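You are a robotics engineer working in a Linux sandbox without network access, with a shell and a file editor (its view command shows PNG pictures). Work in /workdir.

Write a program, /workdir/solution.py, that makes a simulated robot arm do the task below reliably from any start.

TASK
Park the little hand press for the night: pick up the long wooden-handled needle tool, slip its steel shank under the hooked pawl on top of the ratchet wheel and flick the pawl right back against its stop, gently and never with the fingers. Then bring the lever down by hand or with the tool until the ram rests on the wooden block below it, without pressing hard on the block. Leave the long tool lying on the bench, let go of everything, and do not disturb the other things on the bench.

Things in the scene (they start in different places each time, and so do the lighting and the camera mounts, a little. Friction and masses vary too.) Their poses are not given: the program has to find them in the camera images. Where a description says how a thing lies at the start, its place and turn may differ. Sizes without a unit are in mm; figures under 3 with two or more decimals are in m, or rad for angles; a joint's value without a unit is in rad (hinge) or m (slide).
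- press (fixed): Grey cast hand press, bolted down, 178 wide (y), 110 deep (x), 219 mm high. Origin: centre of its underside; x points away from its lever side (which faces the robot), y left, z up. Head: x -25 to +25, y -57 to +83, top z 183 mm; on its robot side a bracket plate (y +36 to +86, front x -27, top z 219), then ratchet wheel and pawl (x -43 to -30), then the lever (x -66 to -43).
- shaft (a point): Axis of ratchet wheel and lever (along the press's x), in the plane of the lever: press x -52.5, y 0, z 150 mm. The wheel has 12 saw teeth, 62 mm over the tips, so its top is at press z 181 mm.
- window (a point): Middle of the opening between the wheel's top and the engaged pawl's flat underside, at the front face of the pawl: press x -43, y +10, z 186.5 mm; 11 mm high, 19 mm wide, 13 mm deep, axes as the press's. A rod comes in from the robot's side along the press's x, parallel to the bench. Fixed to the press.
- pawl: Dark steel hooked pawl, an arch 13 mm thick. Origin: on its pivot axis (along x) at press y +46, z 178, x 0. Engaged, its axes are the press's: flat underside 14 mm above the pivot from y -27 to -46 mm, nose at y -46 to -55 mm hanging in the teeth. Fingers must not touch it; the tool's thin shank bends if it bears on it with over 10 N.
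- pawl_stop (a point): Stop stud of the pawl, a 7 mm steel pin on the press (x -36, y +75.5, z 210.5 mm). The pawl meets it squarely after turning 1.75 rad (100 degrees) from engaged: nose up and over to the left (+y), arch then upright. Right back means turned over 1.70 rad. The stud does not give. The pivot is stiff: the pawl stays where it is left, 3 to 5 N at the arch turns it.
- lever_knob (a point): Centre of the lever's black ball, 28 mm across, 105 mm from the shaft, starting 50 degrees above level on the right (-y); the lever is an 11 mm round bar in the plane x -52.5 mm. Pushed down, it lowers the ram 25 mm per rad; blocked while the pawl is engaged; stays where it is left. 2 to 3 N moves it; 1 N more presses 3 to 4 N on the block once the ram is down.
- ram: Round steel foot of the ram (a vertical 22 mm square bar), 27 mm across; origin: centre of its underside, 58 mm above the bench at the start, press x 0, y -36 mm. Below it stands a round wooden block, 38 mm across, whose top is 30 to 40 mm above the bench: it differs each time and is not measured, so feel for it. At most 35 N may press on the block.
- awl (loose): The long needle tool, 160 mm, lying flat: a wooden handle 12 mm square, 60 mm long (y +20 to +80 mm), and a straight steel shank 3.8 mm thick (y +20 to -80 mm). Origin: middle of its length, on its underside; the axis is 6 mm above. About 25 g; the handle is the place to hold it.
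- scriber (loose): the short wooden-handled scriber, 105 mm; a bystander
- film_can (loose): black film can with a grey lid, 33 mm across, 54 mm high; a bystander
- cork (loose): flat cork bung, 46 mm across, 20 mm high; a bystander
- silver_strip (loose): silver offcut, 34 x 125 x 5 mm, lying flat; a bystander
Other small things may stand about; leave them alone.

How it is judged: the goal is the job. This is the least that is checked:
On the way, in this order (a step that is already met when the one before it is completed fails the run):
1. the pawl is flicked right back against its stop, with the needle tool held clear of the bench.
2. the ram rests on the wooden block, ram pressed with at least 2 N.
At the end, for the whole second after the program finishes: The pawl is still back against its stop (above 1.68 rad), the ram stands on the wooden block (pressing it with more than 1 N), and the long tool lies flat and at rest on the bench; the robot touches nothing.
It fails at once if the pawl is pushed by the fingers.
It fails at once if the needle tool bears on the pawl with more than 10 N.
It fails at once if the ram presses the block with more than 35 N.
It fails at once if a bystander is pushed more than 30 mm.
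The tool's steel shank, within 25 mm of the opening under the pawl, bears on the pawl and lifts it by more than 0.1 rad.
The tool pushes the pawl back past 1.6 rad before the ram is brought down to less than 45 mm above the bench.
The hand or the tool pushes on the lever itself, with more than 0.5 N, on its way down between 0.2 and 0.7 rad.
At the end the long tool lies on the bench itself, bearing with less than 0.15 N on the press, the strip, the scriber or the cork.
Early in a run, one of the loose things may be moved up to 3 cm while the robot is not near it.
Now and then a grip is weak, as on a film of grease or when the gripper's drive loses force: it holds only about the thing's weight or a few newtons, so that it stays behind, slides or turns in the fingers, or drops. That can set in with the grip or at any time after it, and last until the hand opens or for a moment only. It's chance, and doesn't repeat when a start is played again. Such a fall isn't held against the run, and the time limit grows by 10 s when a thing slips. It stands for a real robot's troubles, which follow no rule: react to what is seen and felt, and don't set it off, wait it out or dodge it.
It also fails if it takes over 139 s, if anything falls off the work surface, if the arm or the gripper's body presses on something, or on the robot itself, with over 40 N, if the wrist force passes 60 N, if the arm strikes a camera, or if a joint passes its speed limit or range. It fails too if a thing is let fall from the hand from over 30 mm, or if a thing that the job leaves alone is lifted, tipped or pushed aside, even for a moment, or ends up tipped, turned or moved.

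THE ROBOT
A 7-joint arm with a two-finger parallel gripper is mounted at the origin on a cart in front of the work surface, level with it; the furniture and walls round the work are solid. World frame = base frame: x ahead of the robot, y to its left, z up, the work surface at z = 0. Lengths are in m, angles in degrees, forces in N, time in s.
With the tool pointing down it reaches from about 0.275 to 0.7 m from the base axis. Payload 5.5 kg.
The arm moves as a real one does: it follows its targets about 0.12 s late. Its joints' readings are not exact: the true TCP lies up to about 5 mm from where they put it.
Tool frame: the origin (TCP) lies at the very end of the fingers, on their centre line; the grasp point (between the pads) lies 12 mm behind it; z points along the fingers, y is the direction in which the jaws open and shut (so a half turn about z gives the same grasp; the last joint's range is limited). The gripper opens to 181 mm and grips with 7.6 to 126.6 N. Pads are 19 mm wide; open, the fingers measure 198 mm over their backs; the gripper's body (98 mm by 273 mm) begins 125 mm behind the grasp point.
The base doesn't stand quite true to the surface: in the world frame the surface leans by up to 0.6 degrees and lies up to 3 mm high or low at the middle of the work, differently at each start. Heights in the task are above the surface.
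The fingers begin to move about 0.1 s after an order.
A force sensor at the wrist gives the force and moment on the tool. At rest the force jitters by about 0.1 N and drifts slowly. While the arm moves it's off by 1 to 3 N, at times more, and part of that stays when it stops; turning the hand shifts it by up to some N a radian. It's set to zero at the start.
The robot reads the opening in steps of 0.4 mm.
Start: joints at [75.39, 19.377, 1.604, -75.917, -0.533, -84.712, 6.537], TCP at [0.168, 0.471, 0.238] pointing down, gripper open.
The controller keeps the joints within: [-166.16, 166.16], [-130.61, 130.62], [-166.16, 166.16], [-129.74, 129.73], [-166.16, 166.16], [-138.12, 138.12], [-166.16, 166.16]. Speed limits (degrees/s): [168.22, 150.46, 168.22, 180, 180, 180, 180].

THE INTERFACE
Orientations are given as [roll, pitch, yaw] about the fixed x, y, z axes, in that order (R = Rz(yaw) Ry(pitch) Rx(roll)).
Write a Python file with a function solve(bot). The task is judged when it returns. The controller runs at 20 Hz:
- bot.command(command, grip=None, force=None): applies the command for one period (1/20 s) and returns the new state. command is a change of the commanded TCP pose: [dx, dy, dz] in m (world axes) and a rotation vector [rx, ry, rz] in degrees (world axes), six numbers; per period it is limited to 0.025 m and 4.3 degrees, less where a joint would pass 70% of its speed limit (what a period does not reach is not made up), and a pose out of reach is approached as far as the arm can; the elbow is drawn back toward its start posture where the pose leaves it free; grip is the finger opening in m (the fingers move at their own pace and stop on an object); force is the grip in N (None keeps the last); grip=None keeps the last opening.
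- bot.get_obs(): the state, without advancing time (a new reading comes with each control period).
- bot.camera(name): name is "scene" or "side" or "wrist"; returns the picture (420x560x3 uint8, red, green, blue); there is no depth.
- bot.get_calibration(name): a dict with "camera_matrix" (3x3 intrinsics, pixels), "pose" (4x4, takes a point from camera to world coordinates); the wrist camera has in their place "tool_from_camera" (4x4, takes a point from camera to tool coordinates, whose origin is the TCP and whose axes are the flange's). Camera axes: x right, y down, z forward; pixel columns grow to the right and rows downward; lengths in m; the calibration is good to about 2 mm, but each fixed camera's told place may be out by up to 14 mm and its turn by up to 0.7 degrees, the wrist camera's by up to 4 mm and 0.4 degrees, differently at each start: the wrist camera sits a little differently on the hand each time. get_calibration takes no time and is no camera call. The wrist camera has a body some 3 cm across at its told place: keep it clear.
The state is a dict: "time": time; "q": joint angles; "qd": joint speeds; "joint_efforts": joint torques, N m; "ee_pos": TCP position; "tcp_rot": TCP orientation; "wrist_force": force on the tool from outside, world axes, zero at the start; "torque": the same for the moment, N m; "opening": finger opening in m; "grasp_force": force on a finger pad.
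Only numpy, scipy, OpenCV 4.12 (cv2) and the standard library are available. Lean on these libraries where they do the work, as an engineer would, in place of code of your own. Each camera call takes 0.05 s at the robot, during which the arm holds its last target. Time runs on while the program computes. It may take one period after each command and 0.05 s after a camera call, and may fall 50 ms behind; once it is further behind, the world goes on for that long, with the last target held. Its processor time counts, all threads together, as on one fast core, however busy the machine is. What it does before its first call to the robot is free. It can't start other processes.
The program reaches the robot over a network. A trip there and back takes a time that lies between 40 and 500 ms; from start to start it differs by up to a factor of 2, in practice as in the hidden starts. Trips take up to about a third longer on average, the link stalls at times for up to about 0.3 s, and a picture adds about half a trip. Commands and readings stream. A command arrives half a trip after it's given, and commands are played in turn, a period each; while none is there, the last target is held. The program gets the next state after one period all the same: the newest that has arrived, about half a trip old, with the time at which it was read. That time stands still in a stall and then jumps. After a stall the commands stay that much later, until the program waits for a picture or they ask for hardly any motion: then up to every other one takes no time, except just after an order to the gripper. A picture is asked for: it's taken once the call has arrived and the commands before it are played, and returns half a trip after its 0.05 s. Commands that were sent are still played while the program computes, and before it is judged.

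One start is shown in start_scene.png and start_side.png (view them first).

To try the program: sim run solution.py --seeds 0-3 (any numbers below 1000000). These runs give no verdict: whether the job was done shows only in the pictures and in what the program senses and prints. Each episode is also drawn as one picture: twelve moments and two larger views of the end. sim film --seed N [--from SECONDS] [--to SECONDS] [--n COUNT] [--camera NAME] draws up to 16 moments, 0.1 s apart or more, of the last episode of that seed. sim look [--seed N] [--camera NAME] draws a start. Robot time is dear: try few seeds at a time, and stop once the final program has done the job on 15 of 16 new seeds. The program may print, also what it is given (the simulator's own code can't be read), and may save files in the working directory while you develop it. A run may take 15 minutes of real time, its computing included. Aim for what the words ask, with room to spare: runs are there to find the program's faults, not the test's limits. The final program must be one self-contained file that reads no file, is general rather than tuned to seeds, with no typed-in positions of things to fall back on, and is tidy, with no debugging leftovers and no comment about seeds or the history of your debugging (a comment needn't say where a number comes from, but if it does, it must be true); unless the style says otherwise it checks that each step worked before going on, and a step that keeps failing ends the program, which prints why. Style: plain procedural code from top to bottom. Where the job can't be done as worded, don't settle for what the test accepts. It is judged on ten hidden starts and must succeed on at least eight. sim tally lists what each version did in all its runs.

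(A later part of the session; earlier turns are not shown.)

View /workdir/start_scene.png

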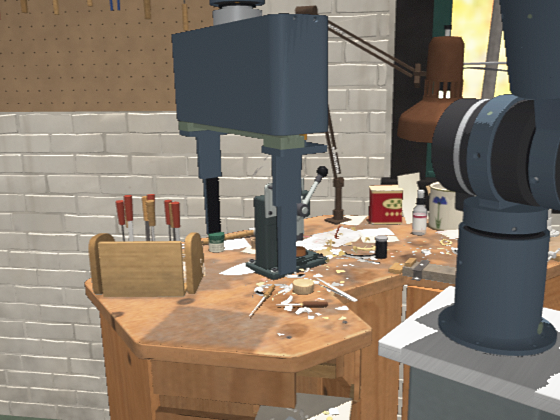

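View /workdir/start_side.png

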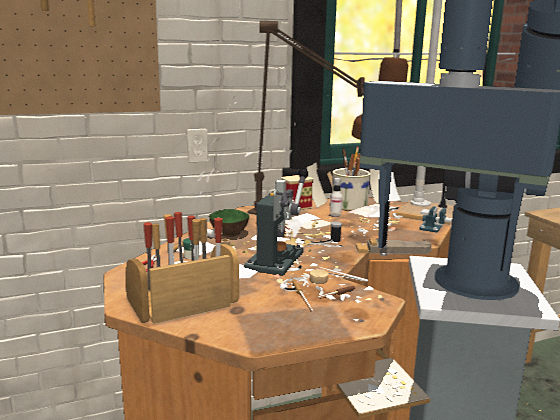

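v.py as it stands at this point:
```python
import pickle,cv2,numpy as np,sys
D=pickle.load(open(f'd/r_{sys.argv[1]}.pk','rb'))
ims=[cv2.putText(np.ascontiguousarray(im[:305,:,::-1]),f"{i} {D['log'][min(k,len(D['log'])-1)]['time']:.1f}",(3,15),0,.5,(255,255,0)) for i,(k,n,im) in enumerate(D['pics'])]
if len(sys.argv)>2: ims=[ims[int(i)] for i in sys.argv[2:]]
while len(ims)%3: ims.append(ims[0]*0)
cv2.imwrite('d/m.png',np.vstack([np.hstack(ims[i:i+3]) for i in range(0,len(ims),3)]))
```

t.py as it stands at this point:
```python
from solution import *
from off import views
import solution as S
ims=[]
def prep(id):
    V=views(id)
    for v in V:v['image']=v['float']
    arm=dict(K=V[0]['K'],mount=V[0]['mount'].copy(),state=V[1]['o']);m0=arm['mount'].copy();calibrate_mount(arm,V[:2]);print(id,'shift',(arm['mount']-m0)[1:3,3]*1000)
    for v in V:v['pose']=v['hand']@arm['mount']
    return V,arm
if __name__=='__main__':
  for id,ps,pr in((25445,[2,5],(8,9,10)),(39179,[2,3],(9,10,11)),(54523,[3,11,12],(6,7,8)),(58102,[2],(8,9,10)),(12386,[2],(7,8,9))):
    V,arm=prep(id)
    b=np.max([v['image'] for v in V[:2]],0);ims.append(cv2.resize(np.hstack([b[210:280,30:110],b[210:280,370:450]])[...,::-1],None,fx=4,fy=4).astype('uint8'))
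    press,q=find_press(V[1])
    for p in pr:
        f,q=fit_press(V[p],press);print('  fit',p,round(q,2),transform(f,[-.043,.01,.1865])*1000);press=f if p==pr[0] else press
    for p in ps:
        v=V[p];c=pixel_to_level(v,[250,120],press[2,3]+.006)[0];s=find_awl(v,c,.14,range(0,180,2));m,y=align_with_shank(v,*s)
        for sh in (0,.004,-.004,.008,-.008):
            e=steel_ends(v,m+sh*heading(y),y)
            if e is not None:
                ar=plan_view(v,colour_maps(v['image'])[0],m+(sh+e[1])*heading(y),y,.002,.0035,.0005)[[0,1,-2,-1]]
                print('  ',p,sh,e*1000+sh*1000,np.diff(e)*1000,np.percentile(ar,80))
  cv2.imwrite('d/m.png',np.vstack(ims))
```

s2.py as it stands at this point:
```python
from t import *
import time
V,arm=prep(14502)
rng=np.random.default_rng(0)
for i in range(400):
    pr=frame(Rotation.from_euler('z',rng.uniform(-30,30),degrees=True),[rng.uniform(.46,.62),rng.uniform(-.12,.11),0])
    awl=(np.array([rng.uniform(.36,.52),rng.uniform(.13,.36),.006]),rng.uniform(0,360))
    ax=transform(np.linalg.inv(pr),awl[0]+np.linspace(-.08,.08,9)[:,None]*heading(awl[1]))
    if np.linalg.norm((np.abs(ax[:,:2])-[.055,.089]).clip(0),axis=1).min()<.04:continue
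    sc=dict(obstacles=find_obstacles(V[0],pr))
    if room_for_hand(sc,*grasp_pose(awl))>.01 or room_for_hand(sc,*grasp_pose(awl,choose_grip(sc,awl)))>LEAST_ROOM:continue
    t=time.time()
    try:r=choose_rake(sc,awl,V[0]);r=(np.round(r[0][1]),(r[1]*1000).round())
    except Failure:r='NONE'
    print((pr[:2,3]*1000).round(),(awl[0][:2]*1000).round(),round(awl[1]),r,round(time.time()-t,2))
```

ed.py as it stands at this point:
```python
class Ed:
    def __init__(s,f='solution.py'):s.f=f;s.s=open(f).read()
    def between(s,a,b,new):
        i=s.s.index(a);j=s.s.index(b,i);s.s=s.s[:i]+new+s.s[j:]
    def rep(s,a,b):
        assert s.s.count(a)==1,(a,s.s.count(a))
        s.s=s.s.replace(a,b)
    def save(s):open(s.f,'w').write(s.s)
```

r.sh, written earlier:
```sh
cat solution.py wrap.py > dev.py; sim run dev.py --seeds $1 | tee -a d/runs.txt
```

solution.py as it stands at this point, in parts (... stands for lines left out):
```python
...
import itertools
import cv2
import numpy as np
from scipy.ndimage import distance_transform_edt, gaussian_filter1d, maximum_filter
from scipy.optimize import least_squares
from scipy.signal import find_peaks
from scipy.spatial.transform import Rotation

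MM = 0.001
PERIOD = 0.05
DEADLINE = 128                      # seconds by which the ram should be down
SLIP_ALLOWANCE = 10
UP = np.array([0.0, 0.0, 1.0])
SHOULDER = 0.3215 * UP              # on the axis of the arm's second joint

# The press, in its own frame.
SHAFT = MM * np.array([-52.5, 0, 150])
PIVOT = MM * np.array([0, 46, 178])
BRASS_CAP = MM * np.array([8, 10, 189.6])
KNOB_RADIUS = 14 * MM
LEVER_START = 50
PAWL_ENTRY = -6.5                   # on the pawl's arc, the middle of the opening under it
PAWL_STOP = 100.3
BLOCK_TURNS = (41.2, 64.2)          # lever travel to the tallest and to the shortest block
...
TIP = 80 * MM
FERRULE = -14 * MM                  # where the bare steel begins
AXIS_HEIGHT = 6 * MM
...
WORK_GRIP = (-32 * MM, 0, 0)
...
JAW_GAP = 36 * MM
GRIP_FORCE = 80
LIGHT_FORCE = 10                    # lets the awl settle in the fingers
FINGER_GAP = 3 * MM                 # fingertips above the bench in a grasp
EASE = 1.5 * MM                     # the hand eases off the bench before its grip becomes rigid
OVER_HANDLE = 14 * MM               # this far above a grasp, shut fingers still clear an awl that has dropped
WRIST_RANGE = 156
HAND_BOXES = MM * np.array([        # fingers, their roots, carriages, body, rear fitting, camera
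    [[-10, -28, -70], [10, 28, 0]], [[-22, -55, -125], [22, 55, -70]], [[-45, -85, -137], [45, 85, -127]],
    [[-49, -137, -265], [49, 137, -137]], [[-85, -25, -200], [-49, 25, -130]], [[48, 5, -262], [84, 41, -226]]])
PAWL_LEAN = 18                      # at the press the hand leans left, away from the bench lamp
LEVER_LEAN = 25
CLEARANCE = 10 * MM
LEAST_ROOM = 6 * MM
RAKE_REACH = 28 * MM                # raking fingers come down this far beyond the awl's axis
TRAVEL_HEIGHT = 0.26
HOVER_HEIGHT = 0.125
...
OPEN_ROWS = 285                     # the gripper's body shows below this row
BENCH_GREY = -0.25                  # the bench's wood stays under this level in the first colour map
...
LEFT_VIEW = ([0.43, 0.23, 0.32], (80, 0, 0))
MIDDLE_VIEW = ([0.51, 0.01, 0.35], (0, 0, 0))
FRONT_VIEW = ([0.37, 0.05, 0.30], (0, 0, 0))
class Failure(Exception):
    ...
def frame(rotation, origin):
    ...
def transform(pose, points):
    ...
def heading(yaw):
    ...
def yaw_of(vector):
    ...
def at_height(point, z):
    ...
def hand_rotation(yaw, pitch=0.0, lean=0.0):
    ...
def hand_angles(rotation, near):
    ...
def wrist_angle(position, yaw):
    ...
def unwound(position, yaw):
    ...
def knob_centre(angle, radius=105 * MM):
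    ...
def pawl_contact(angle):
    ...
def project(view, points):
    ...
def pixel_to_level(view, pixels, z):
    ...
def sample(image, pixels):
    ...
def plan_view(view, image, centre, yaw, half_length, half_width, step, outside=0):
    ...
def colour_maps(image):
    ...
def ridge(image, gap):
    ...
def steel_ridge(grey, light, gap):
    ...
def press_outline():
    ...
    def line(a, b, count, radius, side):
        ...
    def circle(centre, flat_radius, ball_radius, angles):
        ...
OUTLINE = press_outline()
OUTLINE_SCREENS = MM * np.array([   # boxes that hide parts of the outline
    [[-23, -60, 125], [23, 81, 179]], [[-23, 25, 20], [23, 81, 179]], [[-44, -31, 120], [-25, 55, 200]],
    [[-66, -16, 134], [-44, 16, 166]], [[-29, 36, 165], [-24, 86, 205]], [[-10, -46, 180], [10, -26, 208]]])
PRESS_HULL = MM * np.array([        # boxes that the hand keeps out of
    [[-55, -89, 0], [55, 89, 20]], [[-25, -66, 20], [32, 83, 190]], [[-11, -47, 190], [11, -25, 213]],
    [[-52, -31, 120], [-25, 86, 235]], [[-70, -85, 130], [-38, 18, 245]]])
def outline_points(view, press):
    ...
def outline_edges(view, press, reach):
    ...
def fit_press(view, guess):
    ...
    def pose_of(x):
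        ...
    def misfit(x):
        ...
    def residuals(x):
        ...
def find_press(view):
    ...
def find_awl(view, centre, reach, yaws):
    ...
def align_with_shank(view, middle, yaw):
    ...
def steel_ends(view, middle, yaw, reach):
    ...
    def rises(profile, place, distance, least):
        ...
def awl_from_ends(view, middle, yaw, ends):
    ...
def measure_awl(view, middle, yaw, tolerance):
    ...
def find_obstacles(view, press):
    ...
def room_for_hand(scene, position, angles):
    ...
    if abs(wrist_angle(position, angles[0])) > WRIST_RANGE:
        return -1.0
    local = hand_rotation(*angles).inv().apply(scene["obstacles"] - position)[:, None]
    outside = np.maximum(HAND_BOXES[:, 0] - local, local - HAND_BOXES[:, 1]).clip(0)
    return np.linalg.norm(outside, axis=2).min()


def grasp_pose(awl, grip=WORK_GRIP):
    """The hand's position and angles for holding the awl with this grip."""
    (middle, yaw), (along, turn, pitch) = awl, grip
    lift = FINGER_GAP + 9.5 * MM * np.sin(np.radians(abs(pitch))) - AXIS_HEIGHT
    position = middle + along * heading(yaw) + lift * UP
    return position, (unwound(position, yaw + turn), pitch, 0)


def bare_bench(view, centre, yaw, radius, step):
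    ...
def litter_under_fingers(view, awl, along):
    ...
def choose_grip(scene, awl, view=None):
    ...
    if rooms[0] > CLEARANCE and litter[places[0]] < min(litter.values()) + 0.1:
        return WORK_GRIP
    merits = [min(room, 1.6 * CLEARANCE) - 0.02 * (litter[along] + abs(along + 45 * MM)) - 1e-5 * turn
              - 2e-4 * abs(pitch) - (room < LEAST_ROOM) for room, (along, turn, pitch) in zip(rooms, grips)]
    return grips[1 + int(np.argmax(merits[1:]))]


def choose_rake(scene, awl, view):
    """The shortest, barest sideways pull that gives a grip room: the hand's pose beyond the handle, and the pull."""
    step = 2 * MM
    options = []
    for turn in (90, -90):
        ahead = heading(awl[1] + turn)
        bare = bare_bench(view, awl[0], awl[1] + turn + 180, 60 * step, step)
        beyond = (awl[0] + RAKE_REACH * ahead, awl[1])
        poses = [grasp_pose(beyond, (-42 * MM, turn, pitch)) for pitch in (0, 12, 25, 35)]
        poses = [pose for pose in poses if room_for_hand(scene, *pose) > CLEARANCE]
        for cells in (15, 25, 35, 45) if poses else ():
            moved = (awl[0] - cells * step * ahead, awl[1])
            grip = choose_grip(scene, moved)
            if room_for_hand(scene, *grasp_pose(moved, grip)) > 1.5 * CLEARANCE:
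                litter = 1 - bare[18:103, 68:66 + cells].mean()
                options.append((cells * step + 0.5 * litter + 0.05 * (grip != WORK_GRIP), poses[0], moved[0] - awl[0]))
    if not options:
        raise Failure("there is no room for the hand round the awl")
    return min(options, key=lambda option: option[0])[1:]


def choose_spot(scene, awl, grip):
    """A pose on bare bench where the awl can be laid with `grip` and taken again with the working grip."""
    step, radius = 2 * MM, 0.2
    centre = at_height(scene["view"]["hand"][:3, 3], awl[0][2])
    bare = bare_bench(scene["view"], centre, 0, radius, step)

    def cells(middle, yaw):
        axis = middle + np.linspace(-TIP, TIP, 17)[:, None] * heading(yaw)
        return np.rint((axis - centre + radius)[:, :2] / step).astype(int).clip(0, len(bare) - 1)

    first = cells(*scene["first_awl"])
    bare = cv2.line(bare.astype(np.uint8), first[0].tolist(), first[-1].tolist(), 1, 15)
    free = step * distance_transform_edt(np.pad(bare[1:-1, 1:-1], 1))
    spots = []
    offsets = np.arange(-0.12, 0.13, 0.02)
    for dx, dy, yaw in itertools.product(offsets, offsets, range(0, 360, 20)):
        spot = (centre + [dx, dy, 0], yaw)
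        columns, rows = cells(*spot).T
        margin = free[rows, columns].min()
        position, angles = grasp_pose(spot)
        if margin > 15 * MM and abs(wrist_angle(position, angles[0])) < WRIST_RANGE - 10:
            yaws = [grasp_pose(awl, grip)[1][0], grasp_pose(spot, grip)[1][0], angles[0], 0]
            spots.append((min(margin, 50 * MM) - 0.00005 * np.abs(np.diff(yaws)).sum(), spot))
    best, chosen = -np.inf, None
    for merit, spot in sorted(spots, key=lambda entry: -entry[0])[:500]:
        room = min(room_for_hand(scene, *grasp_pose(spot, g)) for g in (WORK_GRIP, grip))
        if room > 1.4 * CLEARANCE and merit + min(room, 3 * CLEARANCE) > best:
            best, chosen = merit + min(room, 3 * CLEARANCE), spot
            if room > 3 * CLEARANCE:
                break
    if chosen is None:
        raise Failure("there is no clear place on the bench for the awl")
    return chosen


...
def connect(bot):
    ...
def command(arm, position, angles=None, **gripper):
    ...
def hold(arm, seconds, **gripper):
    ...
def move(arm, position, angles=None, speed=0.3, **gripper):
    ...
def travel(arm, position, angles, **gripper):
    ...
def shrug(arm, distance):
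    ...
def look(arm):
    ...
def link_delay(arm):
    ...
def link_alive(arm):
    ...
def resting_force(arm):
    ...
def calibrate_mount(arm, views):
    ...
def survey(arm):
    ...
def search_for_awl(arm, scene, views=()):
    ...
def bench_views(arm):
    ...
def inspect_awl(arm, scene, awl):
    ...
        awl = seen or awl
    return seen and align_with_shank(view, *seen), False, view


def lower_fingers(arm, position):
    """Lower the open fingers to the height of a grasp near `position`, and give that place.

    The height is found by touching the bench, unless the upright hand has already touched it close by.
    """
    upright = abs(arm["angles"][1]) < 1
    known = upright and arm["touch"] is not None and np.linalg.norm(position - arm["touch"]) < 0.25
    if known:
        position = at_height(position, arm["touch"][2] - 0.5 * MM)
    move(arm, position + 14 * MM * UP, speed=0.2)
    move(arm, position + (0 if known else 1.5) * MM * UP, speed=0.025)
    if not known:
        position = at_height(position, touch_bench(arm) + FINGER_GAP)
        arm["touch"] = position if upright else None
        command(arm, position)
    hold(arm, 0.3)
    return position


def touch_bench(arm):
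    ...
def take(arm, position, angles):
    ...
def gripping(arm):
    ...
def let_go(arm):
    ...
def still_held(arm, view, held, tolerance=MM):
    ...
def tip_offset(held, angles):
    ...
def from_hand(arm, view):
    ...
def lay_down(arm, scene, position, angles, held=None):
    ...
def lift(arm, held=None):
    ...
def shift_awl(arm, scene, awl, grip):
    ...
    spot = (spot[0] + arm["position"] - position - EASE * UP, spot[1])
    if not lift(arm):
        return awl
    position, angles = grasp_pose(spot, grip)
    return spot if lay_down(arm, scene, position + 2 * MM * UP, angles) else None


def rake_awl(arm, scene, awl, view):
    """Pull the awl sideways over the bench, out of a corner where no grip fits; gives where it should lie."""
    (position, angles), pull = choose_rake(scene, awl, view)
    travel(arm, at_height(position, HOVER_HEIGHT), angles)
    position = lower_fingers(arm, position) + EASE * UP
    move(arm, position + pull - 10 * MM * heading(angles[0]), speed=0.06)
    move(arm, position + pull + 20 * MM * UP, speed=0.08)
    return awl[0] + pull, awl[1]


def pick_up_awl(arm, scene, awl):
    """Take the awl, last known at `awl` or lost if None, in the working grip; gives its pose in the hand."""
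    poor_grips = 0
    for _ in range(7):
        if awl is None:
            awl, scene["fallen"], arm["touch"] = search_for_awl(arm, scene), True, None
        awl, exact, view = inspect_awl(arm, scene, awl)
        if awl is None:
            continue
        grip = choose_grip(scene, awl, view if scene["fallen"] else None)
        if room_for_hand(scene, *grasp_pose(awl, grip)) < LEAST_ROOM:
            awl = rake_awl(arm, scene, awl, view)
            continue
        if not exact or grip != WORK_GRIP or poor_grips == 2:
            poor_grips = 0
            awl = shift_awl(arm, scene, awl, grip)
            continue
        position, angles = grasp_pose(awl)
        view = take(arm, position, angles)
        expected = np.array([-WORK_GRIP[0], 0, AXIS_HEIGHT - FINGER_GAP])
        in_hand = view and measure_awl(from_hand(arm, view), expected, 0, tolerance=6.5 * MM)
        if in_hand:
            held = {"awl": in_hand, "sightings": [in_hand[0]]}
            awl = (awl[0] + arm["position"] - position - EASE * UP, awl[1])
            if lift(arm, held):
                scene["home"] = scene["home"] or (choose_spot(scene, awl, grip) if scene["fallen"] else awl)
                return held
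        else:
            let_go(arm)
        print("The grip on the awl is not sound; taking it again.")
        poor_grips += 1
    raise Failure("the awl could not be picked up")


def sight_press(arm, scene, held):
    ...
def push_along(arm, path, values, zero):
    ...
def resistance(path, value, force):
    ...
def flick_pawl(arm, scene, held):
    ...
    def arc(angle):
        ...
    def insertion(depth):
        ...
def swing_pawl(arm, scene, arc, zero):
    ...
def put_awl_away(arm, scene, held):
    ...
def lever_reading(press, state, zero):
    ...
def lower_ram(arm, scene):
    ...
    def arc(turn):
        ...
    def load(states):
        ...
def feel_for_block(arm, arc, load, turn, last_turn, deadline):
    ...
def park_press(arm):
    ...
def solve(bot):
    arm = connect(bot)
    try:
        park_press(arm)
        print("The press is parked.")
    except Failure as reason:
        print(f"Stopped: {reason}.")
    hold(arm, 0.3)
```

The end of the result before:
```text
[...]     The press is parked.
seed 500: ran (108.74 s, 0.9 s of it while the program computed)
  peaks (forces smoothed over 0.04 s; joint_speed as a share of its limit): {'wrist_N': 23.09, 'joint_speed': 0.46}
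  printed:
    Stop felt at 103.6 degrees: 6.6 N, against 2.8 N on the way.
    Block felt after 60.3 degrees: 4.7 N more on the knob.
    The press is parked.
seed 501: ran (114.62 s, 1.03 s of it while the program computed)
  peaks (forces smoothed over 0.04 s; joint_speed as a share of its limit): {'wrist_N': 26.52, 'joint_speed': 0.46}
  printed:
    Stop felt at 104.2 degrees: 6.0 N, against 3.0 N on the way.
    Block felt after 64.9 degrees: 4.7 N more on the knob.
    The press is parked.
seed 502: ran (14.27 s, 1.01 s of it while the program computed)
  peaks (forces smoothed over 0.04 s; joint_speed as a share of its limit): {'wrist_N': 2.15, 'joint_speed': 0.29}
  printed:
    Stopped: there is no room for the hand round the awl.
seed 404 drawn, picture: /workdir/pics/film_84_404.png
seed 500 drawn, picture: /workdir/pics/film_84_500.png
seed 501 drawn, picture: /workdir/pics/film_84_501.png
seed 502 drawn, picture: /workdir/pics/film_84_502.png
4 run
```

```bash
cd /workdir && cat solution.py wrap.py fS.py > devS.py; sim run devS.py --seeds 502 | tee -a d/runs.txt | grep -v "choose_grip"; id=$(ls -t d/r_*.pk | head -1 | tr -dc 0-9); python3 v.py $id
```

View /workdir/d/m.png

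View /workdir/pics/film_84_502.png

```text
seed 502: ran (14.27 s, 1.0 s of it while the program computed)
  peaks (forces smoothed over 0.04 s; joint_speed as a share of its limit): {'wrist_N': 2.15, 'joint_speed': 0.29}
  printed:
    id 19790
      [5.6 p1] find_press [480.1  52.   -1.6] 22.9 q0.77
      [5.6 p1] find_awl 1.0
      [5.6 p1] search_for_awl [526.6 266.9   4.4] 84.0
      [9.5 p2] find_awl 1.0
      [9.5 p2] measure_awl None
      [12.1 p3] find_awl 1.0
      [12.1 p3] measure_awl [510.5 257.    6.7] 83.6
    Stopped: there is no room for the hand round the awl.
seed 502 drawn, picture: /workdir/pics/film_85_502.png
1 run
```

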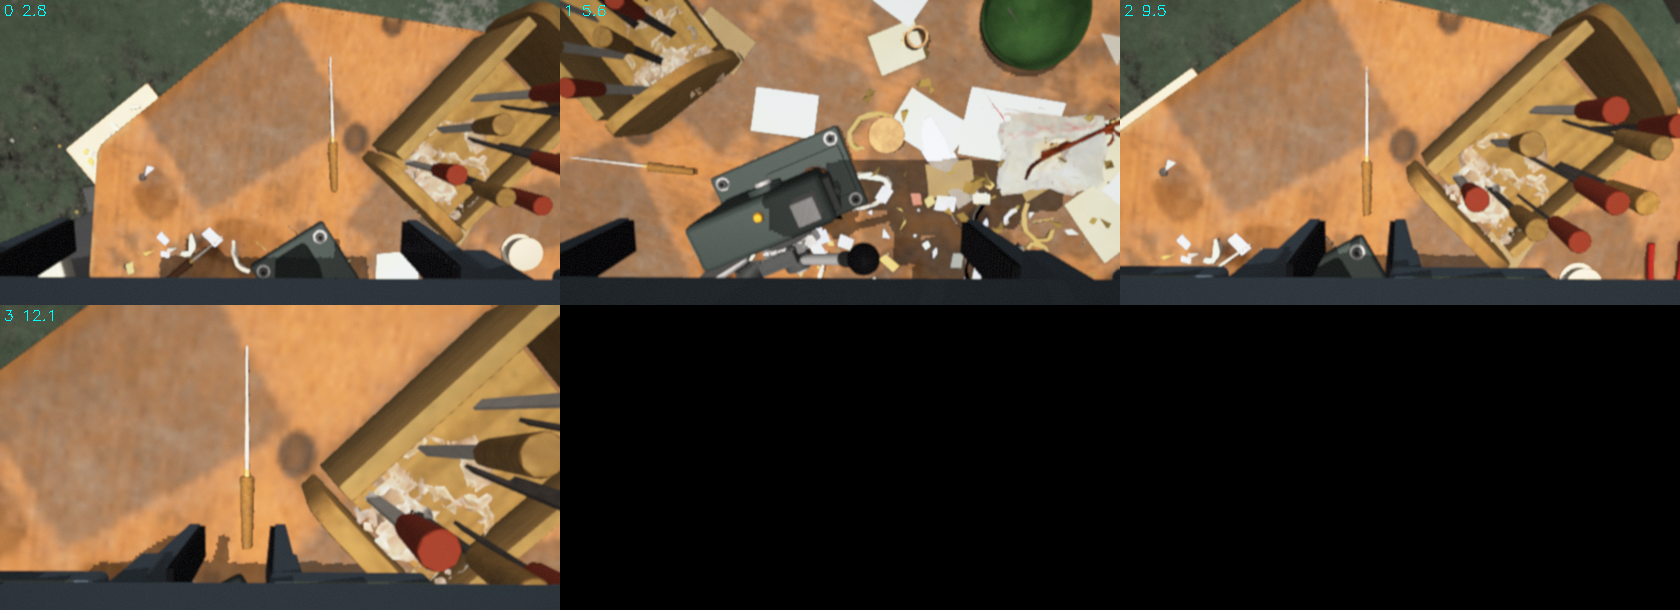

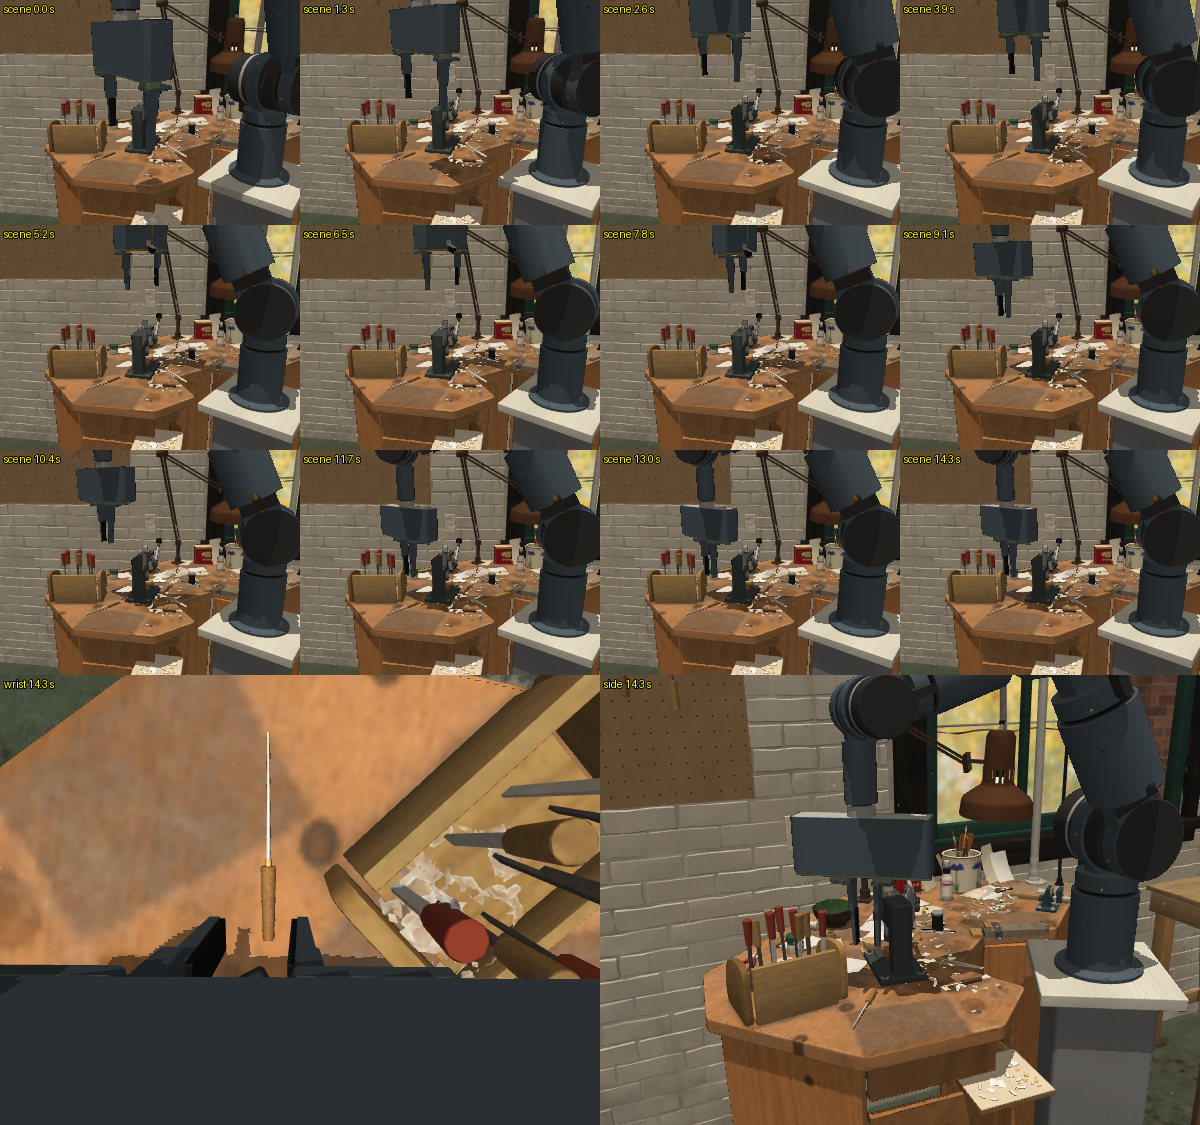

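```bash
cd /workdir && cat > s2.py <<'E'
from t import *
V,arm=prep(19790);p0,_=find_press(V[1])
rng=np.random.default_rng(1)
def best(sc,awl,als,turns,pits):
    return max((room_for_hand(sc,*grasp_pose(awl,(al,t,p)))-1e-5*abs(p),al,t,p) for al in als for t in turns for p in pits)
N=0
for i in range(700):
    pr=frame(Rotation.from_euler('z',rng.uniform(-30,30),degrees=True),[rng.uniform(.46,.62),rng.uniform(-.12,.11),0])
    awl=(np.array([rng.uniform(.36,.53),rng.uniform(.13,.36),.006]),rng.uniform(0,360))
    if i==0:pr,awl=p0,(np.array([.5105,.257,.0067]),83.6)
    ax=transform(np.linalg.inv(pr),awl[0]+np.linspace(-.08,.08,9)[:,None]*heading(awl[1]))
    if i and np.linalg.norm((np.abs(ax[:,:2])-[.055,.089]).clip(0),axis=1).min()<.02:continue
    sc=dict(obstacles=find_obstacles(V[0],pr));N+=1
    if room_for_hand(sc,*grasp_pose(awl))>.01 or room_for_hand(sc,*grasp_pose(awl,choose_grip(sc,awl)))>LEAST_ROOM:continue
    try:r=choose_rake(sc,awl,V[0]);r='rake'
    except Failure:r='NONE'
    b=best(sc,awl,(0,.025,.05),(0,180),(0,12,-12,25,-25,35,-35))
    c=max(room_for_hand(sc,*grasp_pose((awl[0]+s*.02*heading(awl[1]+90),awl[1]),(-.03,t,p))) for s in (1,-1) for t in range(0,360,30) for p in (0,20,35))
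    print((pr[:2,3]*1000).round(),(awl[0][:2]*1000).round(),round(awl[1]),r,'shank',np.round(b,3),'anyyaw',round(c,3))
print(N)
E
python3 s2.py
```

```text
19790 shift [-0.838  -0.8614]
[480.  52.] [510. 257.] 84 NONE shank [  0.041   0.05  180.     35.   ] anyyaw 0.047
[612. -40.] [488. 145.] 60 rake shank [0.014 0.025 0.    0.   ] anyyaw 0.1
[500. -28.] [521. 279.] 211 rake shank [  0.031   0.05  180.     12.   ] anyyaw 0.078
[585. -56.] [515. 248.] 109 rake shank [  0.078   0.05  180.     35.   ] anyyaw 0.059
[531. -19.] [467. 218.] 243 rake shank [0.018 0.025 0.    0.   ] anyyaw 0.099
[562. -32.] [528. 223.] 108 NONE shank [  0.054   0.05  180.     35.   ] anyyaw 0.048
[505.  44.] [397. 204.] 195 rake shank [  0.084   0.05  180.     35.   ] anyyaw 0.088
[550.  59.] [518. 331.] 49 rake shank [  0.019   0.05    0.    -35.   ] anyyaw 0.114
[504. 107.] [426. 244.] 65 NONE shank [  0.028   0.05    0.    -35.   ] anyyaw 0.053
[544.  77.] [434. 131.] 76 NONE shank [  0.     0.05 180.     0.  ] anyyaw 0.069
[507.  13.] [423. 157.] 189 NONE shank [  0.071   0.05  180.     35.   ] anyyaw 0.058
[472.  95.] [522. 242.] 19 NONE shank [0.   0.05 0.   0.  ] anyyaw 0.05
[535.  24.] [476. 179.] 214 NONE shank [  0.     0.05 180.     0.  ] anyyaw 0.063
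[562. -67.] [523. 175.] 114 NONE shank [  0.03   0.05   0.   -35.  ] anyyaw 0.053
[481. -15.] [528. 267.] 208 rake shank [  0.019   0.025 180.     12.   ] anyyaw 0.066
[562.   1.] [456. 179.] 115 NONE shank [  0.078   0.05  180.     35.   ] anyyaw 0.08
[463.  79.] [524. 255.] 348 rake shank [  0.     0.05 180.     0.  ] anyyaw 0.069
[569.  44.] [530. 182.] 217 NONE shank [  0.     0.05 180.     0.  ] anyyaw 0.029
[486.  40.] [500. 276.] 209 rake shank [  0.002   0.05  180.    -12.   ] anyyaw 0.084
[605. -56.] [527. 199.] 95 rake shank [  0.022   0.05  180.     35.   ] anyyaw 0.067
[570.  89.] [508. 279.] 188 rake shank [  0.045   0.05    0.    -35.   ] anyyaw 0.072
[563.  -1.] [529. 189.] 199 NONE shank [  0.009   0.05  180.     35.   ] anyyaw 0.023
[546. -21.] [497. 149.] 132 NONE shank [  0.069   0.05    0.    -35.   ] anyyaw 0.03
[ 570. -118.] [527. 201.] 267 rake shank [  0.028   0.05  180.     25.   ] anyyaw 0.06
[617. -86.] [467. 177.] 121 rake shank [  0.084   0.05    0.    -35.   ] anyyaw 0.109
[493.  65.] [364. 181.] 227 rake shank [  0.024   0.05  180.     35.   ] anyyaw 0.083
[583. 109.] [447. 147.] 269 rake shank [  0.     0.05 180.     0.  ] anyyaw 0.096
[567. -31.] [488. 175.] 37 rake shank [0.006 0.05  0.    0.   ] anyyaw 0.103
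[533.   5.] [421. 143.] 205 NONE shank [  0.064   0.05  180.     35.   ] anyyaw 0.071
[507.  74.] [521. 256.] 163 NONE shank [  0.046   0.05  180.     35.   ] anyyaw 0.038
[494.  22.] [403. 203.] 190 rake shank [  0.086   0.05  180.     35.   ] anyyaw 0.098
[549. -36.] [450. 131.] 47 rake shank [  0.008   0.05    0.    -12.   ] anyyaw 0.086
[546.  92.] [446. 227.] 237 rake shank [  0.     0.05 180.     0.  ] anyyaw 0.086
[478.  71.] [523. 299.] 26 rake shank [0.   0.05 0.   0.  ] anyyaw 0.092
[535.  50.] [473. 221.] 33 rake shank [0.   0.05 0.   0.  ] anyyaw 0.091
[618.  13.] [492. 219.] 65 rake shank [ 0.003  0.     0.    12.   ] anyyaw 0.101
[535.  73.] [429. 211.] 63 rake shank [  0.006   0.05    0.    -35.   ] anyyaw 0.069
[563. -64.] [478. 147.] 123 NONE shank [  0.06   0.05   0.   -35.  ] anyyaw 0.064
[580. -10.] [505. 223.] 110 NONE shank [  0.071   0.05  180.     35.   ] anyyaw 0.067
[572.  85.] [390. 177.] 72 rake shank [  0.009   0.05  180.     35.   ] anyyaw 0.148
[526. -70.] [510. 143.] 125 rake shank [  0.042   0.05    0.    -35.   ] anyyaw 0.028
[479.   6.] [422. 139.] 198 NONE shank [  0.028   0.05  180.     35.   ] anyyaw 0.055
[488.  56.] [518. 245.] 186 NONE shank [  0.     0.05 180.     0.  ] anyyaw 0.044
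[612.  82.] [470. 131.] 232 NONE shank [  0.031   0.05    0.    -35.   ] anyyaw 0.068
[503. -43.] [511. 188.] 245 rake shank [  0.021   0.      0.    -12.   ] anyyaw 0.058
[527.  97.] [402. 185.] 241 rake shank [  0.     0.05 180.     0.  ] anyyaw 0.063
[612. 103.] [475. 163.] 238 rake shank [  0.004   0.05  180.     35.   ] anyyaw 0.074
[ 587. -119.] [518. 151.] 277 rake shank [  0.022   0.    180.     25.   ] anyyaw 0.077
[498.  54.] [379. 132.] 74 NONE shank [  0.009   0.05  180.     25.   ] anyyaw 0.074
[548.  81.] [383. 147.] 230 rake shank [  0.037   0.05    0.    -35.   ] anyyaw 0.116
[605.  31.] [514. 250.] 225 rake shank [  0.     0.05 180.    35.  ] anyyaw 0.069
[526. -27.] [479. 144.] 166 NONE shank [  0.084   0.05    0.    -35.   ] anyyaw 0.027
[507. -46.] [522. 221.] 142 NONE shank [  0.079   0.05  180.     35.   ] anyyaw 0.024
[523.  63.] [374. 174.] 65 rake shank [  0.007   0.      0.    -35.   ] anyyaw 0.112
[588.  -4.] [494. 205.] 236 rake shank [  0.008   0.    180.      0.   ] anyyaw 0.072
[475.  77.] [454. 229.] 203 rake shank [  0.     0.05 180.     0.  ] anyyaw 0.075
[587.  94.] [527. 345.] 45 rake shank [  0.022   0.05    0.    -35.   ] anyyaw 0.119
[568.  27.] [475. 197.] 214 rake shank [  0.019   0.05  180.     35.   ] anyyaw 0.073
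[582.  96.] [490. 298.] 206 rake shank [  0.049   0.05  180.     35.   ] anyyaw 0.103
[501.  37.] [430. 161.] 201 NONE shank [  0.023   0.05  180.     35.   ] anyyaw 0.039
[489.  81.] [475. 262.] 25 rake shank [0.   0.05 0.   0.  ] anyyaw 0.077
[483.  -3.] [519. 212.] 165 NONE shank [  0.044   0.05  180.     35.   ] anyyaw 0.016
[503.  21.] [507. 213.] 188 NONE shank [  0.008   0.05  180.     35.   ] anyyaw 0.031
[496. 105.] [383. 204.] 76 NONE shank [  0.038   0.05  180.     35.   ] anyyaw 0.067
643
```

```bash
cd /workdir && cp solution.py d/sol_v84.py && cat > e9.py <<'E'
from ed import Ed
e=Ed()
e.between("def choose_rake(","    spots = []",'''def bench_margins(scene):
    """A function that tells, for a pose of the awl, how far points along it are from anything else on the bench."""
    step, radius = 2 * MM, 0.2
    centre = at_height(scene["view"]["hand"][:3, 3], scene["first_awl"][0][2])
    bare = bare_bench(scene["view"], centre, 0, radius, step)

    def cells(middle, yaw):
        axis = middle + np.linspace(-TIP, TIP, 17)[:, None] * heading(yaw)
        return np.rint((axis - centre + radius)[:, :2] / step).astype(int).clip(0, len(bare) - 1)

    first = cells(*scene["first_awl"])
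    bare = cv2.line(bare.astype(np.uint8), first[0].tolist(), first[-1].tolist(), 1, 15)
    free = step * distance_transform_edt(np.pad(bare[1:-1, 1:-1], 1))
    return lambda middle, yaw: free.T[tuple(cells(middle, yaw).T)]


def choose_drag(scene, awl):
    """The shortest, barest pull over the bench that gives a grip room: hand pose, pull, and whether to pinch.

    Either the open fingers rake the handle sideways, or they pinch the shank and slide it any way.
    """
    (middle, yaw), margins = awl, bench_margins(scene)
    pinches = itertools.product((0, 12, -12, 25, -25, 35, -35), (0, 25 * MM, 50 * MM), (0, 180))
    ways = [(True, range(0, 360, 45), [grasp_pose(awl, (along, turn, pitch)) for pitch, along, turn in pinches])]
    for turn in (90, -90):
        beyond = (middle + RAKE_REACH * heading(yaw + turn), yaw)
        ways.append((False, [-turn], [grasp_pose(beyond, (-42 * MM, turn, pitch)) for pitch in (0, 12, 25, 35)]))
    options = []
    for pinch, directions, poses in ways:
        pose = next((pose for pose in poses if room_for_hand(scene, *pose) > CLEARANCE), None)
        for direction, distance in itertools.product(directions, (0.03, 0.05, 0.07, 0.1) if pose else ()):
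            pull = distance * heading(yaw + direction)
            if min(room_for_hand(scene, pose[0] + share * pull, pose[1]) for share in (0.3, 0.6, 1)) < CLEARANCE:
                continue
            grip = choose_grip(scene, (middle + pull, yaw))
            if room_for_hand(scene, *grasp_pose((middle + pull, yaw), grip)) > 1.5 * CLEARANCE:
                litter = np.mean([margins(middle + share * pull, yaw) < 10 * MM for share in (0.5, 1)])
                options.append((distance + 0.3 * litter + 0.05 * (grip != WORK_GRIP) + 0.02 * pinch, pose, pull, pinch))
    if not options:
        raise Failure("there is no room for the hand round the awl")
    return min(options, key=lambda option: option[0])[1:]


def choose_spot(scene, awl, grip):
    """A pose on bare bench where the awl can be laid with `grip` and taken again with the working grip."""
    centre, margins = at_height(scene["view"]["hand"][:3, 3], awl[0][2]), bench_margins(scene)
''')
e.rep('''        columns, rows = cells(*spot).T
        margin = free[rows, columns].min()
''','''        margin = margins(*spot).min()
''')
e.between("def rake_awl(","def pick_up_awl",'''def drag_awl(arm, scene, awl):
    """Pull the awl over the bench, out of a corner where no grip fits; gives where it should lie."""
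    (position, angles), pull, pinch = choose_drag(scene, awl)
    travel(arm, at_height(position, HOVER_HEIGHT), angles)
    end = lower_fingers(arm, position) + pull + EASE * UP
    if pinch:
        hold(arm, 0.4, grip=0.0, force=LIGHT_FORCE)
        move(arm, end, speed=0.06)
        let_go(arm)
    else:
        move(arm, end - 10 * MM * heading(angles[0]), speed=0.06)
        move(arm, end + 20 * MM * UP, speed=0.08)
    move(arm, at_height(end, TRAVEL_HEIGHT))
    return awl[0] + pull, awl[1]


''')
e.rep("rake_awl(arm, scene, awl, view)","drag_awl(arm, scene, awl)")
e.save()
E
python3 e9.py; sed -i 's/choose_rake/choose_drag/' wrap.py; awk 'length>120' solution.py; python3 -m pyflakes solution.py; cat > s2.py <<'E'
from t import *
import time,sys
sys.path.insert(0,'d');import sol_v84 as O
V,arm=prep(19790);p0,_=find_press(V[1]);first=(np.array([.5266,.2669,.0044]),84)
sc=dict(obstacles=find_obstacles(V[0],p0),view=V[0],first_awl=first);g=(-.05,0,0);a=(np.array([.45,.28,.0044]),84);print(choose_spot(sc,a,g),O.choose_spot(sc,a,g))
rng=np.random.default_rng(1);N=0;out=[]
for i in range(700):
    pr=frame(Rotation.from_euler('z',rng.uniform(-30,30),degrees=True),[rng.uniform(.46,.62),rng.uniform(-.12,.11),0])
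    awl=(np.array([rng.uniform(.36,.53),rng.uniform(.13,.36),.006]),rng.uniform(0,360))
    if i==0:pr,awl=p0,(np.array([.5105,.257,.0067]),83.6)
    ax=transform(np.linalg.inv(pr),awl[0]+np.linspace(-.08,.08,9)[:,None]*heading(awl[1]))
    if i and np.linalg.norm((np.abs(ax[:,:2])-[.055,.089]).clip(0),axis=1).min()<.02:continue
    sc=dict(obstacles=find_obstacles(V[0],pr),view=V[0],first_awl=first);N+=1
    if room_for_hand(sc,*grasp_pose(awl))>.01 or room_for_hand(sc,*grasp_pose(awl,choose_grip(sc,awl)))>LEAST_ROOM:continue
    t=time.time()
    try:r=choose_drag(sc,awl);out.append(r[2]);r=(np.round(r[0][1]),(r[1]*1000).round(),r[2])
    except Failure:r='NONE';out.append(None)
    if len(out)<25:print((pr[:2,3]*1000).round(),(awl[0][:2]*1000).round(),round(awl[1]),r,round(time.time()-t,2))
print(N,[out.count(k) for k in (False,True,None)])
E
python3 s2.py
```

```text
19790 shift [-0.838  -0.8614]
(array([0.4506, 0.3109, 0.0044]), 20) (array([0.4506, 0.3109, 0.0044]), 20)
[480.  52.] [510. 257.] 84 (array([-96.,  12.,   0.]), array([-19.,  23.,   0.]), True) 0.12
[612. -40.] [488. 145.] 60 (array([-30.,  12.,   0.]), array([-61.,  35.,   0.]), False) 0.11
[500. -28.] [521. 279.] 211 (array([31.,  0.,  0.]), array([-26., -15.,   0.]), True) 0.11
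[585. -56.] [515. 248.] 109 (array([19., 25.,  0.]), array([-28., -10.,   0.]), False) 0.21
[531. -19.] [467. 218.] 243 (array([-27.,  12.,   0.]), array([-45.,  23.,   0.]), False) 0.11
[562. -32.] [528. 223.] 108 (array([-72.,  12.,   0.]), array([-15.,  48.,   0.]), True) 0.16
[505.  44.] [397. 204.] 195 (array([-75.,  25.,   0.]), array([-18.,  68.,   0.]), False) 0.14
[550.  59.] [518. 331.] 49 (array([-41.,   0.,   0.]), array([-23.,  20.,   0.]), False) 0.13
[504. 107.] [426. 244.] 65 (array([65.,  0.,  0.]), array([-17.,  47.,   0.]), True) 0.12
[544.  77.] [434. 131.] 76 NONE 0.05
[507.  13.] [423. 157.] 189 (array([ 9., 12.,  0.]), array([-15.,  99.,   0.]), True) 0.13
[472.  95.] [522. 242.] 19 NONE 0.01
[535.  24.] [476. 179.] 214 NONE 0.01
[562. -67.] [523. 175.] 114 (array([-66.,  12.,   0.]), array([-40.,  91.,   0.]), True) 0.14
[481. -15.] [528. 267.] 208 (array([28.,  0.,  0.]), array([-29.,   9.,   0.]), True) 0.09
[562.   1.] [456. 179.] 115 (array([115.,   0.,   0.]), array([-47.,  17.,   0.]), True) 0.2
[463.  79.] [524. 255.] 348 (array([-102.,   35.,    0.]), array([14., 69.,  0.]), False) 0.05
[569.  44.] [530. 182.] 217 NONE 0.01
[486.  40.] [500. 276.] 209 (array([-61.,  12.,   0.]), array([-24.,  44.,   0.]), False) 0.03
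[605. -56.] [527. 199.] 95 (array([ 5., 25.,  0.]), array([-30.,  -3.,   0.]), False) 0.2
[570.  89.] [508. 279.] 188 (array([ 8., 25.,  0.]), array([-56.,  42.,   0.]), True) 0.23
[563.  -1.] [529. 189.] 199 NONE 0.01
[546. -21.] [497. 149.] 132 (array([-48.,  12.,   0.]), array([-67.,  74.,   0.]), True) 0.17
[ 570. -118.] [527. 201.] 267 (array([87., 12.,  0.]), array([-20.,  22.,   0.]), True) 0.18
643 [30, 27, 7]
```

```bash
cd /workdir && sh r.sh 502,105 | grep -v "choose_grip\|find_awl\|still_held (True"; sim film --seed 502 --from 13 --to 30 --n 12 --camera side
```

```text
seed 502: ran (138.7 s, 1.48 s of it while the program computed)
  peaks (forces smoothed over 0.04 s; joint_speed as a share of its limit): {'wrist_N': 20.02, 'joint_speed': 0.53}
  printed:
    id 19790
      [5.6 p1] find_press [480.1  52.   -1.6] 22.9 q0.77
      [5.6 p1] search_for_awl [526.6 266.9   4.4] 84.0
      [9.5 p2] measure_awl None
      [12.1 p3] measure_awl [510.5 256.9   7.5] 83.6
      [12.1 p3] choose_drag ((array([0.5133, 0.2818, 0.0065]), (np.float64(-96.35597658157349), 12, 0)), array([-0.0187,  0.0234,  0.    ]), True)
      [27.9 p3] lower_fingers ('dz mm', np.float64(-2.8))
      [36.5 p4] measure_awl [492.7 281.8   6.3] 83.2
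      [36.5 p4] choose_spot [410.6 310.9   6.3] 20.0
      [46.8 p4] lower_fingers ('dz mm', np.float64(-1.3))
      [61.1 p8] measure_awl [410.1 310.5   6.9] 21.5
      [70.0 p8] lower_fingers ('dz mm', np.float64(-0.6))
      [72.1 p9] measure_awl [33.5 -0.4  4.5] 0.0
      [78.5 p11] sight_press (True, array([477.2,  52.7,  -2.2]), '')
    Stop felt at 105.0 degrees: 6.0 N, against 2.6 N on the way.
        gap to pawl mm 5.2 max 6.2
      [99.9 p13] flick_pawl True
      [109.6 p15] measure_awl [411.5 309.4   7.8] 20.7
    Block felt after 48.7 degrees: 7.1 N more on the knob.
      [136.1 p17] feel_for_block (np.float64(40.5), np.float64(1.3))
      [136.5 p17] lower_ram ('trip', np.float64(0.59))
    The press is parked.
seed 105: ran (86.61 s, 1.0 s of it while the program computed)
  peaks (forces smoothed over 0.04 s; joint_speed as a share of its limit): {'wrist_N': 31.74, 'joint_speed': 0.41}
  printed:
    id 14502
      [4.9 p1] find_press [575.  39.   3.] 0.8 q0.81
      [4.9 p1] search_for_awl [478.2 237.8   9. ] 60.0
      [9.0 p2] measure_awl [465.  265.1  10.2] 59.5
      [9.0 p2] choose_drag ((array([0.4678, 0.2147, 0.0072]), (np.float64(-30.51378321647644), 0, 0)), array([-0.0258,  0.0152,  0.    ]), False)
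      [19.3 p2] lower_fingers ('dz mm', np.float64(-1.5))
      [25.7 p3] measure_awl [440.  280.1  10.2] 59.8
      [28.1 p3] lower_fingers ('dz mm', np.float64(-2.0))
      [29.9 p4] measure_awl [34.5  0.   5.3] 0.6
      [35.0 p6] sight_press (True, array([572.9,  39.5,   1.8]), '')
    Stop felt at 103.2 degrees: 5.3 N, against 2.7 N on the way.
        gap to pawl mm 6.8 max 5.8
      [54.8 p8] flick_pawl True
      [63.5 p10] measure_awl [441.7 281.9  11.6] 60.6
    Block felt after 46.8 degrees: 4.8 N more on the knob.
      [84.3 p12] feel_for_block (np.float64(41.5), np.float64(2.3))
      [84.7 p12] lower_ram ('trip', np.float64(0.31))
    The press is parked.
seed 105 drawn, picture: /workdir/pics/film_87_105.png
seed 502 drawn, picture: /workdir/pics/film_87_502.png
2 run
picture: /workdir/pics/part_6_502.png
```

View /workdir/pics/part_6_502.png

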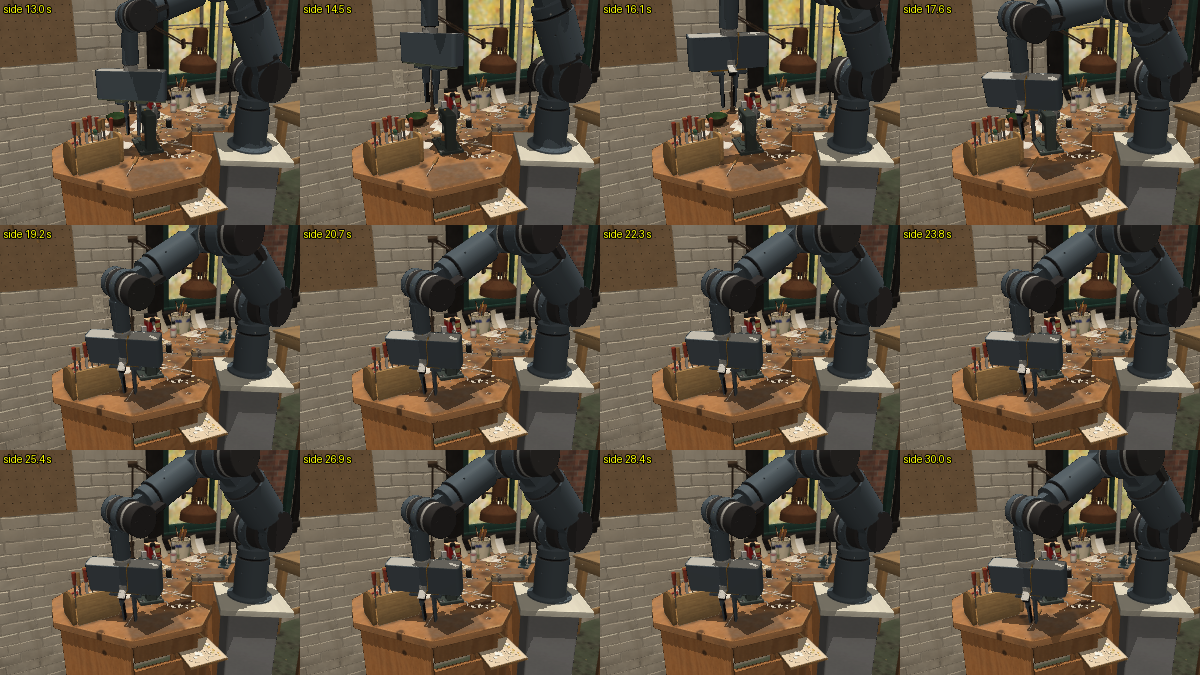

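```bash
cd /workdir && cat > e10.py <<'E'
from ed import Ed
e=Ed()
e.rep('''def grasp_pose(''','''def corner_drop(pitch):
    """How far the fingertips' lower corner hangs below their middle."""
    return 9.5 * MM * np.sin(np.radians(abs(pitch)))


def grasp_pose(''')
e.rep('''    lift = FINGER_GAP + 9.5 * MM * np.sin(np.radians(abs(pitch))) - AXIS_HEIGHT
    position = middle + along * heading(yaw) + lift * UP
''','''    position = middle + along * heading(yaw) + (FINGER_GAP + corner_drop(pitch) - AXIS_HEIGHT) * UP
''')
e.between('''    The height is found by touching''','''    hold(arm, 0.3)
    return position''','''    The height is found by touching the bench, unless the fingers have already touched it close by.
    """
    drop = corner_drop(arm["angles"][1])
    known = arm["touch"] is not None and np.linalg.norm(position - arm["touch"]) < 0.25
    if known:
        position = at_height(position, arm["touch"][2] + drop + FINGER_GAP - 0.5 * MM)
    move(arm, position + 14 * MM * UP, speed=0.2)
    move(arm, position + (0 if known else 1.5) * MM * UP, speed=0.025)
    if not known:
        arm["touch"] = at_height(position, touch_bench(arm) - drop)
        position = arm["touch"] + (drop + FINGER_GAP) * UP
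        command(arm, position)
''')
e.rep("0.05 * (grip != WORK_GRIP)","0.1 * (grip != WORK_GRIP)")
e.save()
E
python3 e10.py; awk 'length>120' solution.py; python3 -m pyflakes solution.py; md5sum solution.py; sim run solution.py --seeds 502,600-602 | tee d/final3.txt
```

```text
6b1302016752d338d7509b63e846919f  solution.py
seed 502: ran (107.75 s, 1.03 s of it while the program computed)
  peaks (forces smoothed over 0.04 s; joint_speed as a share of its limit): {'wrist_N': 15.09, 'joint_speed': 0.5}
  printed:
    Stop felt at 104.3 degrees: 6.1 N, against 2.5 N on the way.
    Block felt after 49.3 degrees: 8.3 N more on the knob.
    The press is parked.
seed 600: ran (72.89 s, 0.9 s of it while the program computed)
  peaks (forces smoothed over 0.04 s; joint_speed as a share of its limit): {'wrist_N': 28.55, 'joint_speed': 0.44}
  printed:
    Stop felt at 103.6 degrees: 5.5 N, against 2.7 N on the way.
    Block felt after 42.8 degrees: 4.4 N more on the knob.
    The press is parked.
seed 601: ran (94.96 s, 0.97 s of it while the program computed)
  peaks (forces smoothed over 0.04 s; joint_speed as a share of its limit): {'wrist_N': 17.31, 'joint_speed': 0.35}
  printed:
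    The grip is weak; closing the fingers again.
    Stop felt at 105.5 degrees: 5.3 N, against 2.7 N on the way.
    Block felt after 53.5 degrees: 5.1 N more on the knob.
    The press is parked.
seed 602: ran (100.0 s, 1.04 s of it while the program computed)
  peaks (forces smoothed over 0.04 s; joint_speed as a share of its limit): {'wrist_N': 15.51, 'joint_speed': 0.5}
  printed:
    Stop felt at 103.0 degrees: 5.5 N, against 2.7 N on the way.
    Block felt after 45.5 degrees: 5.1 N more on the knob.
    The press is parked.
seed 502 drawn, picture: /workdir/pics/film_91_502.png
seed 600 drawn, picture: /workdir/pics/film_91_600.png
seed 601 drawn, picture: /workdir/pics/film_91_601.png
seed 602 drawn, picture: /workdir/pics/film_91_602.png
4 run
```

```bash
cd /workdir && sed -i 's/^DEADLINE = 128 /DEADLINE = 132 /; s/1\.6 \* pace/1.45 * pace/' solution.py; md5sum solution.py; sim run solution.py --seeds 700-703 | tee d/final4.txt | grep -v drawn
```

```bash
cd /workdir && sim run solution.py --seeds 704-707 | tee -a d/final4.txt | grep -v drawn
```

```text
14ee0a78ebc6bd1e75581a22d7b8fc56  solution.py
seed 700: ran (125.85 s, 1.03 s of it while the program computed)
  peaks (forces smoothed over 0.04 s; joint_speed as a share of its limit): {'wrist_N': 18.75, 'joint_speed': 0.69}
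  printed:
    Stop felt at 106.4 degrees: 5.7 N, against 3.0 N on the way.
    Block felt after 60.2 degrees: 5.6 N more on the knob.
    The press is parked.
seed 701: ran (115.67 s, 0.98 s of it while the program computed)
  peaks (forces smoothed over 0.04 s; joint_speed as a share of its limit): {'wrist_N': 26.33, 'joint_speed': 0.47}
  printed:
    Stop felt at 105.7 degrees: 5.4 N, against 2.9 N on the way.
    Block felt after 65.0 degrees: 2.5 N more on the knob.
    The press is parked.
seed 702: ran (128.23 s, 1.59 s of it while the program computed)
  peaks (forces smoothed over 0.04 s; joint_speed as a share of its limit): {'wrist_N': 15.03, 'joint_speed': 0.47}
  printed:
    Stop felt at 105.0 degrees: 5.6 N, against 2.5 N on the way.
    Block felt after 58.2 degrees: 3.2 N more on the knob.
    The press is parked.
seed 703: ran (65.43 s, 4.72 s of it while the program computed)
  peaks (forces smoothed over 0.04 s; joint_speed as a share of its limit): {'wrist_N': 10.98, 'joint_speed': 0.36}
  printed:
    The grip is weak; closing the fingers again.
    The grip is weak; closing the fingers again.
    The grip is weak; closing the fingers again.
    Stopped: the awl was not found on the bench.
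4 run
```

```text
seed 704: ran (138.48 s, 1.17 s of it while the program computed)
  peaks (forces smoothed over 0.04 s; joint_speed as a share of its limit): {'wrist_N': 18.69, 'joint_speed': 0.7}
  printed:
    Stop felt at 112.5 degrees: 5.7 N, against 2.3 N on the way.
    Block felt after 61.1 degrees: 4.9 N more on the knob.
    The press is parked.
seed 705: stopped at 11.71 s: the force at the wrist passed 60 N (11.71 s, 0.92 s of it while the program computed)
  peaks (forces smoothed over 0.04 s; joint_speed as a share of its limit): {'wrist_N': 65.05, 'joint_speed': 0.61}
seed 706: ran (104.03 s, 1.14 s of it while the program computed)
  peaks (forces smoothed over 0.04 s; joint_speed as a share of its limit): {'wrist_N': 21.09, 'joint_speed': 0.52}
  printed:
    The grip is weak; closing the fingers again.
    Stop felt at 105.6 degrees: 5.1 N, against 2.4 N on the way.
    Block felt after 47.5 degrees: 4.1 N more on the knob.
    The press is parked.
seed 707: ran (114.67 s, 1.78 s of it while the program computed)
  peaks (forces smoothed over 0.04 s; joint_speed as a share of its limit): {'wrist_N': 16.86, 'joint_speed': 0.5}
  printed:
    Stop felt at 105.1 degrees: 6.0 N, against 2.8 N on the way.
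    Block felt after 47.1 degrees: 6.7 N more on the knob.
    The press is parked.
4 run
```

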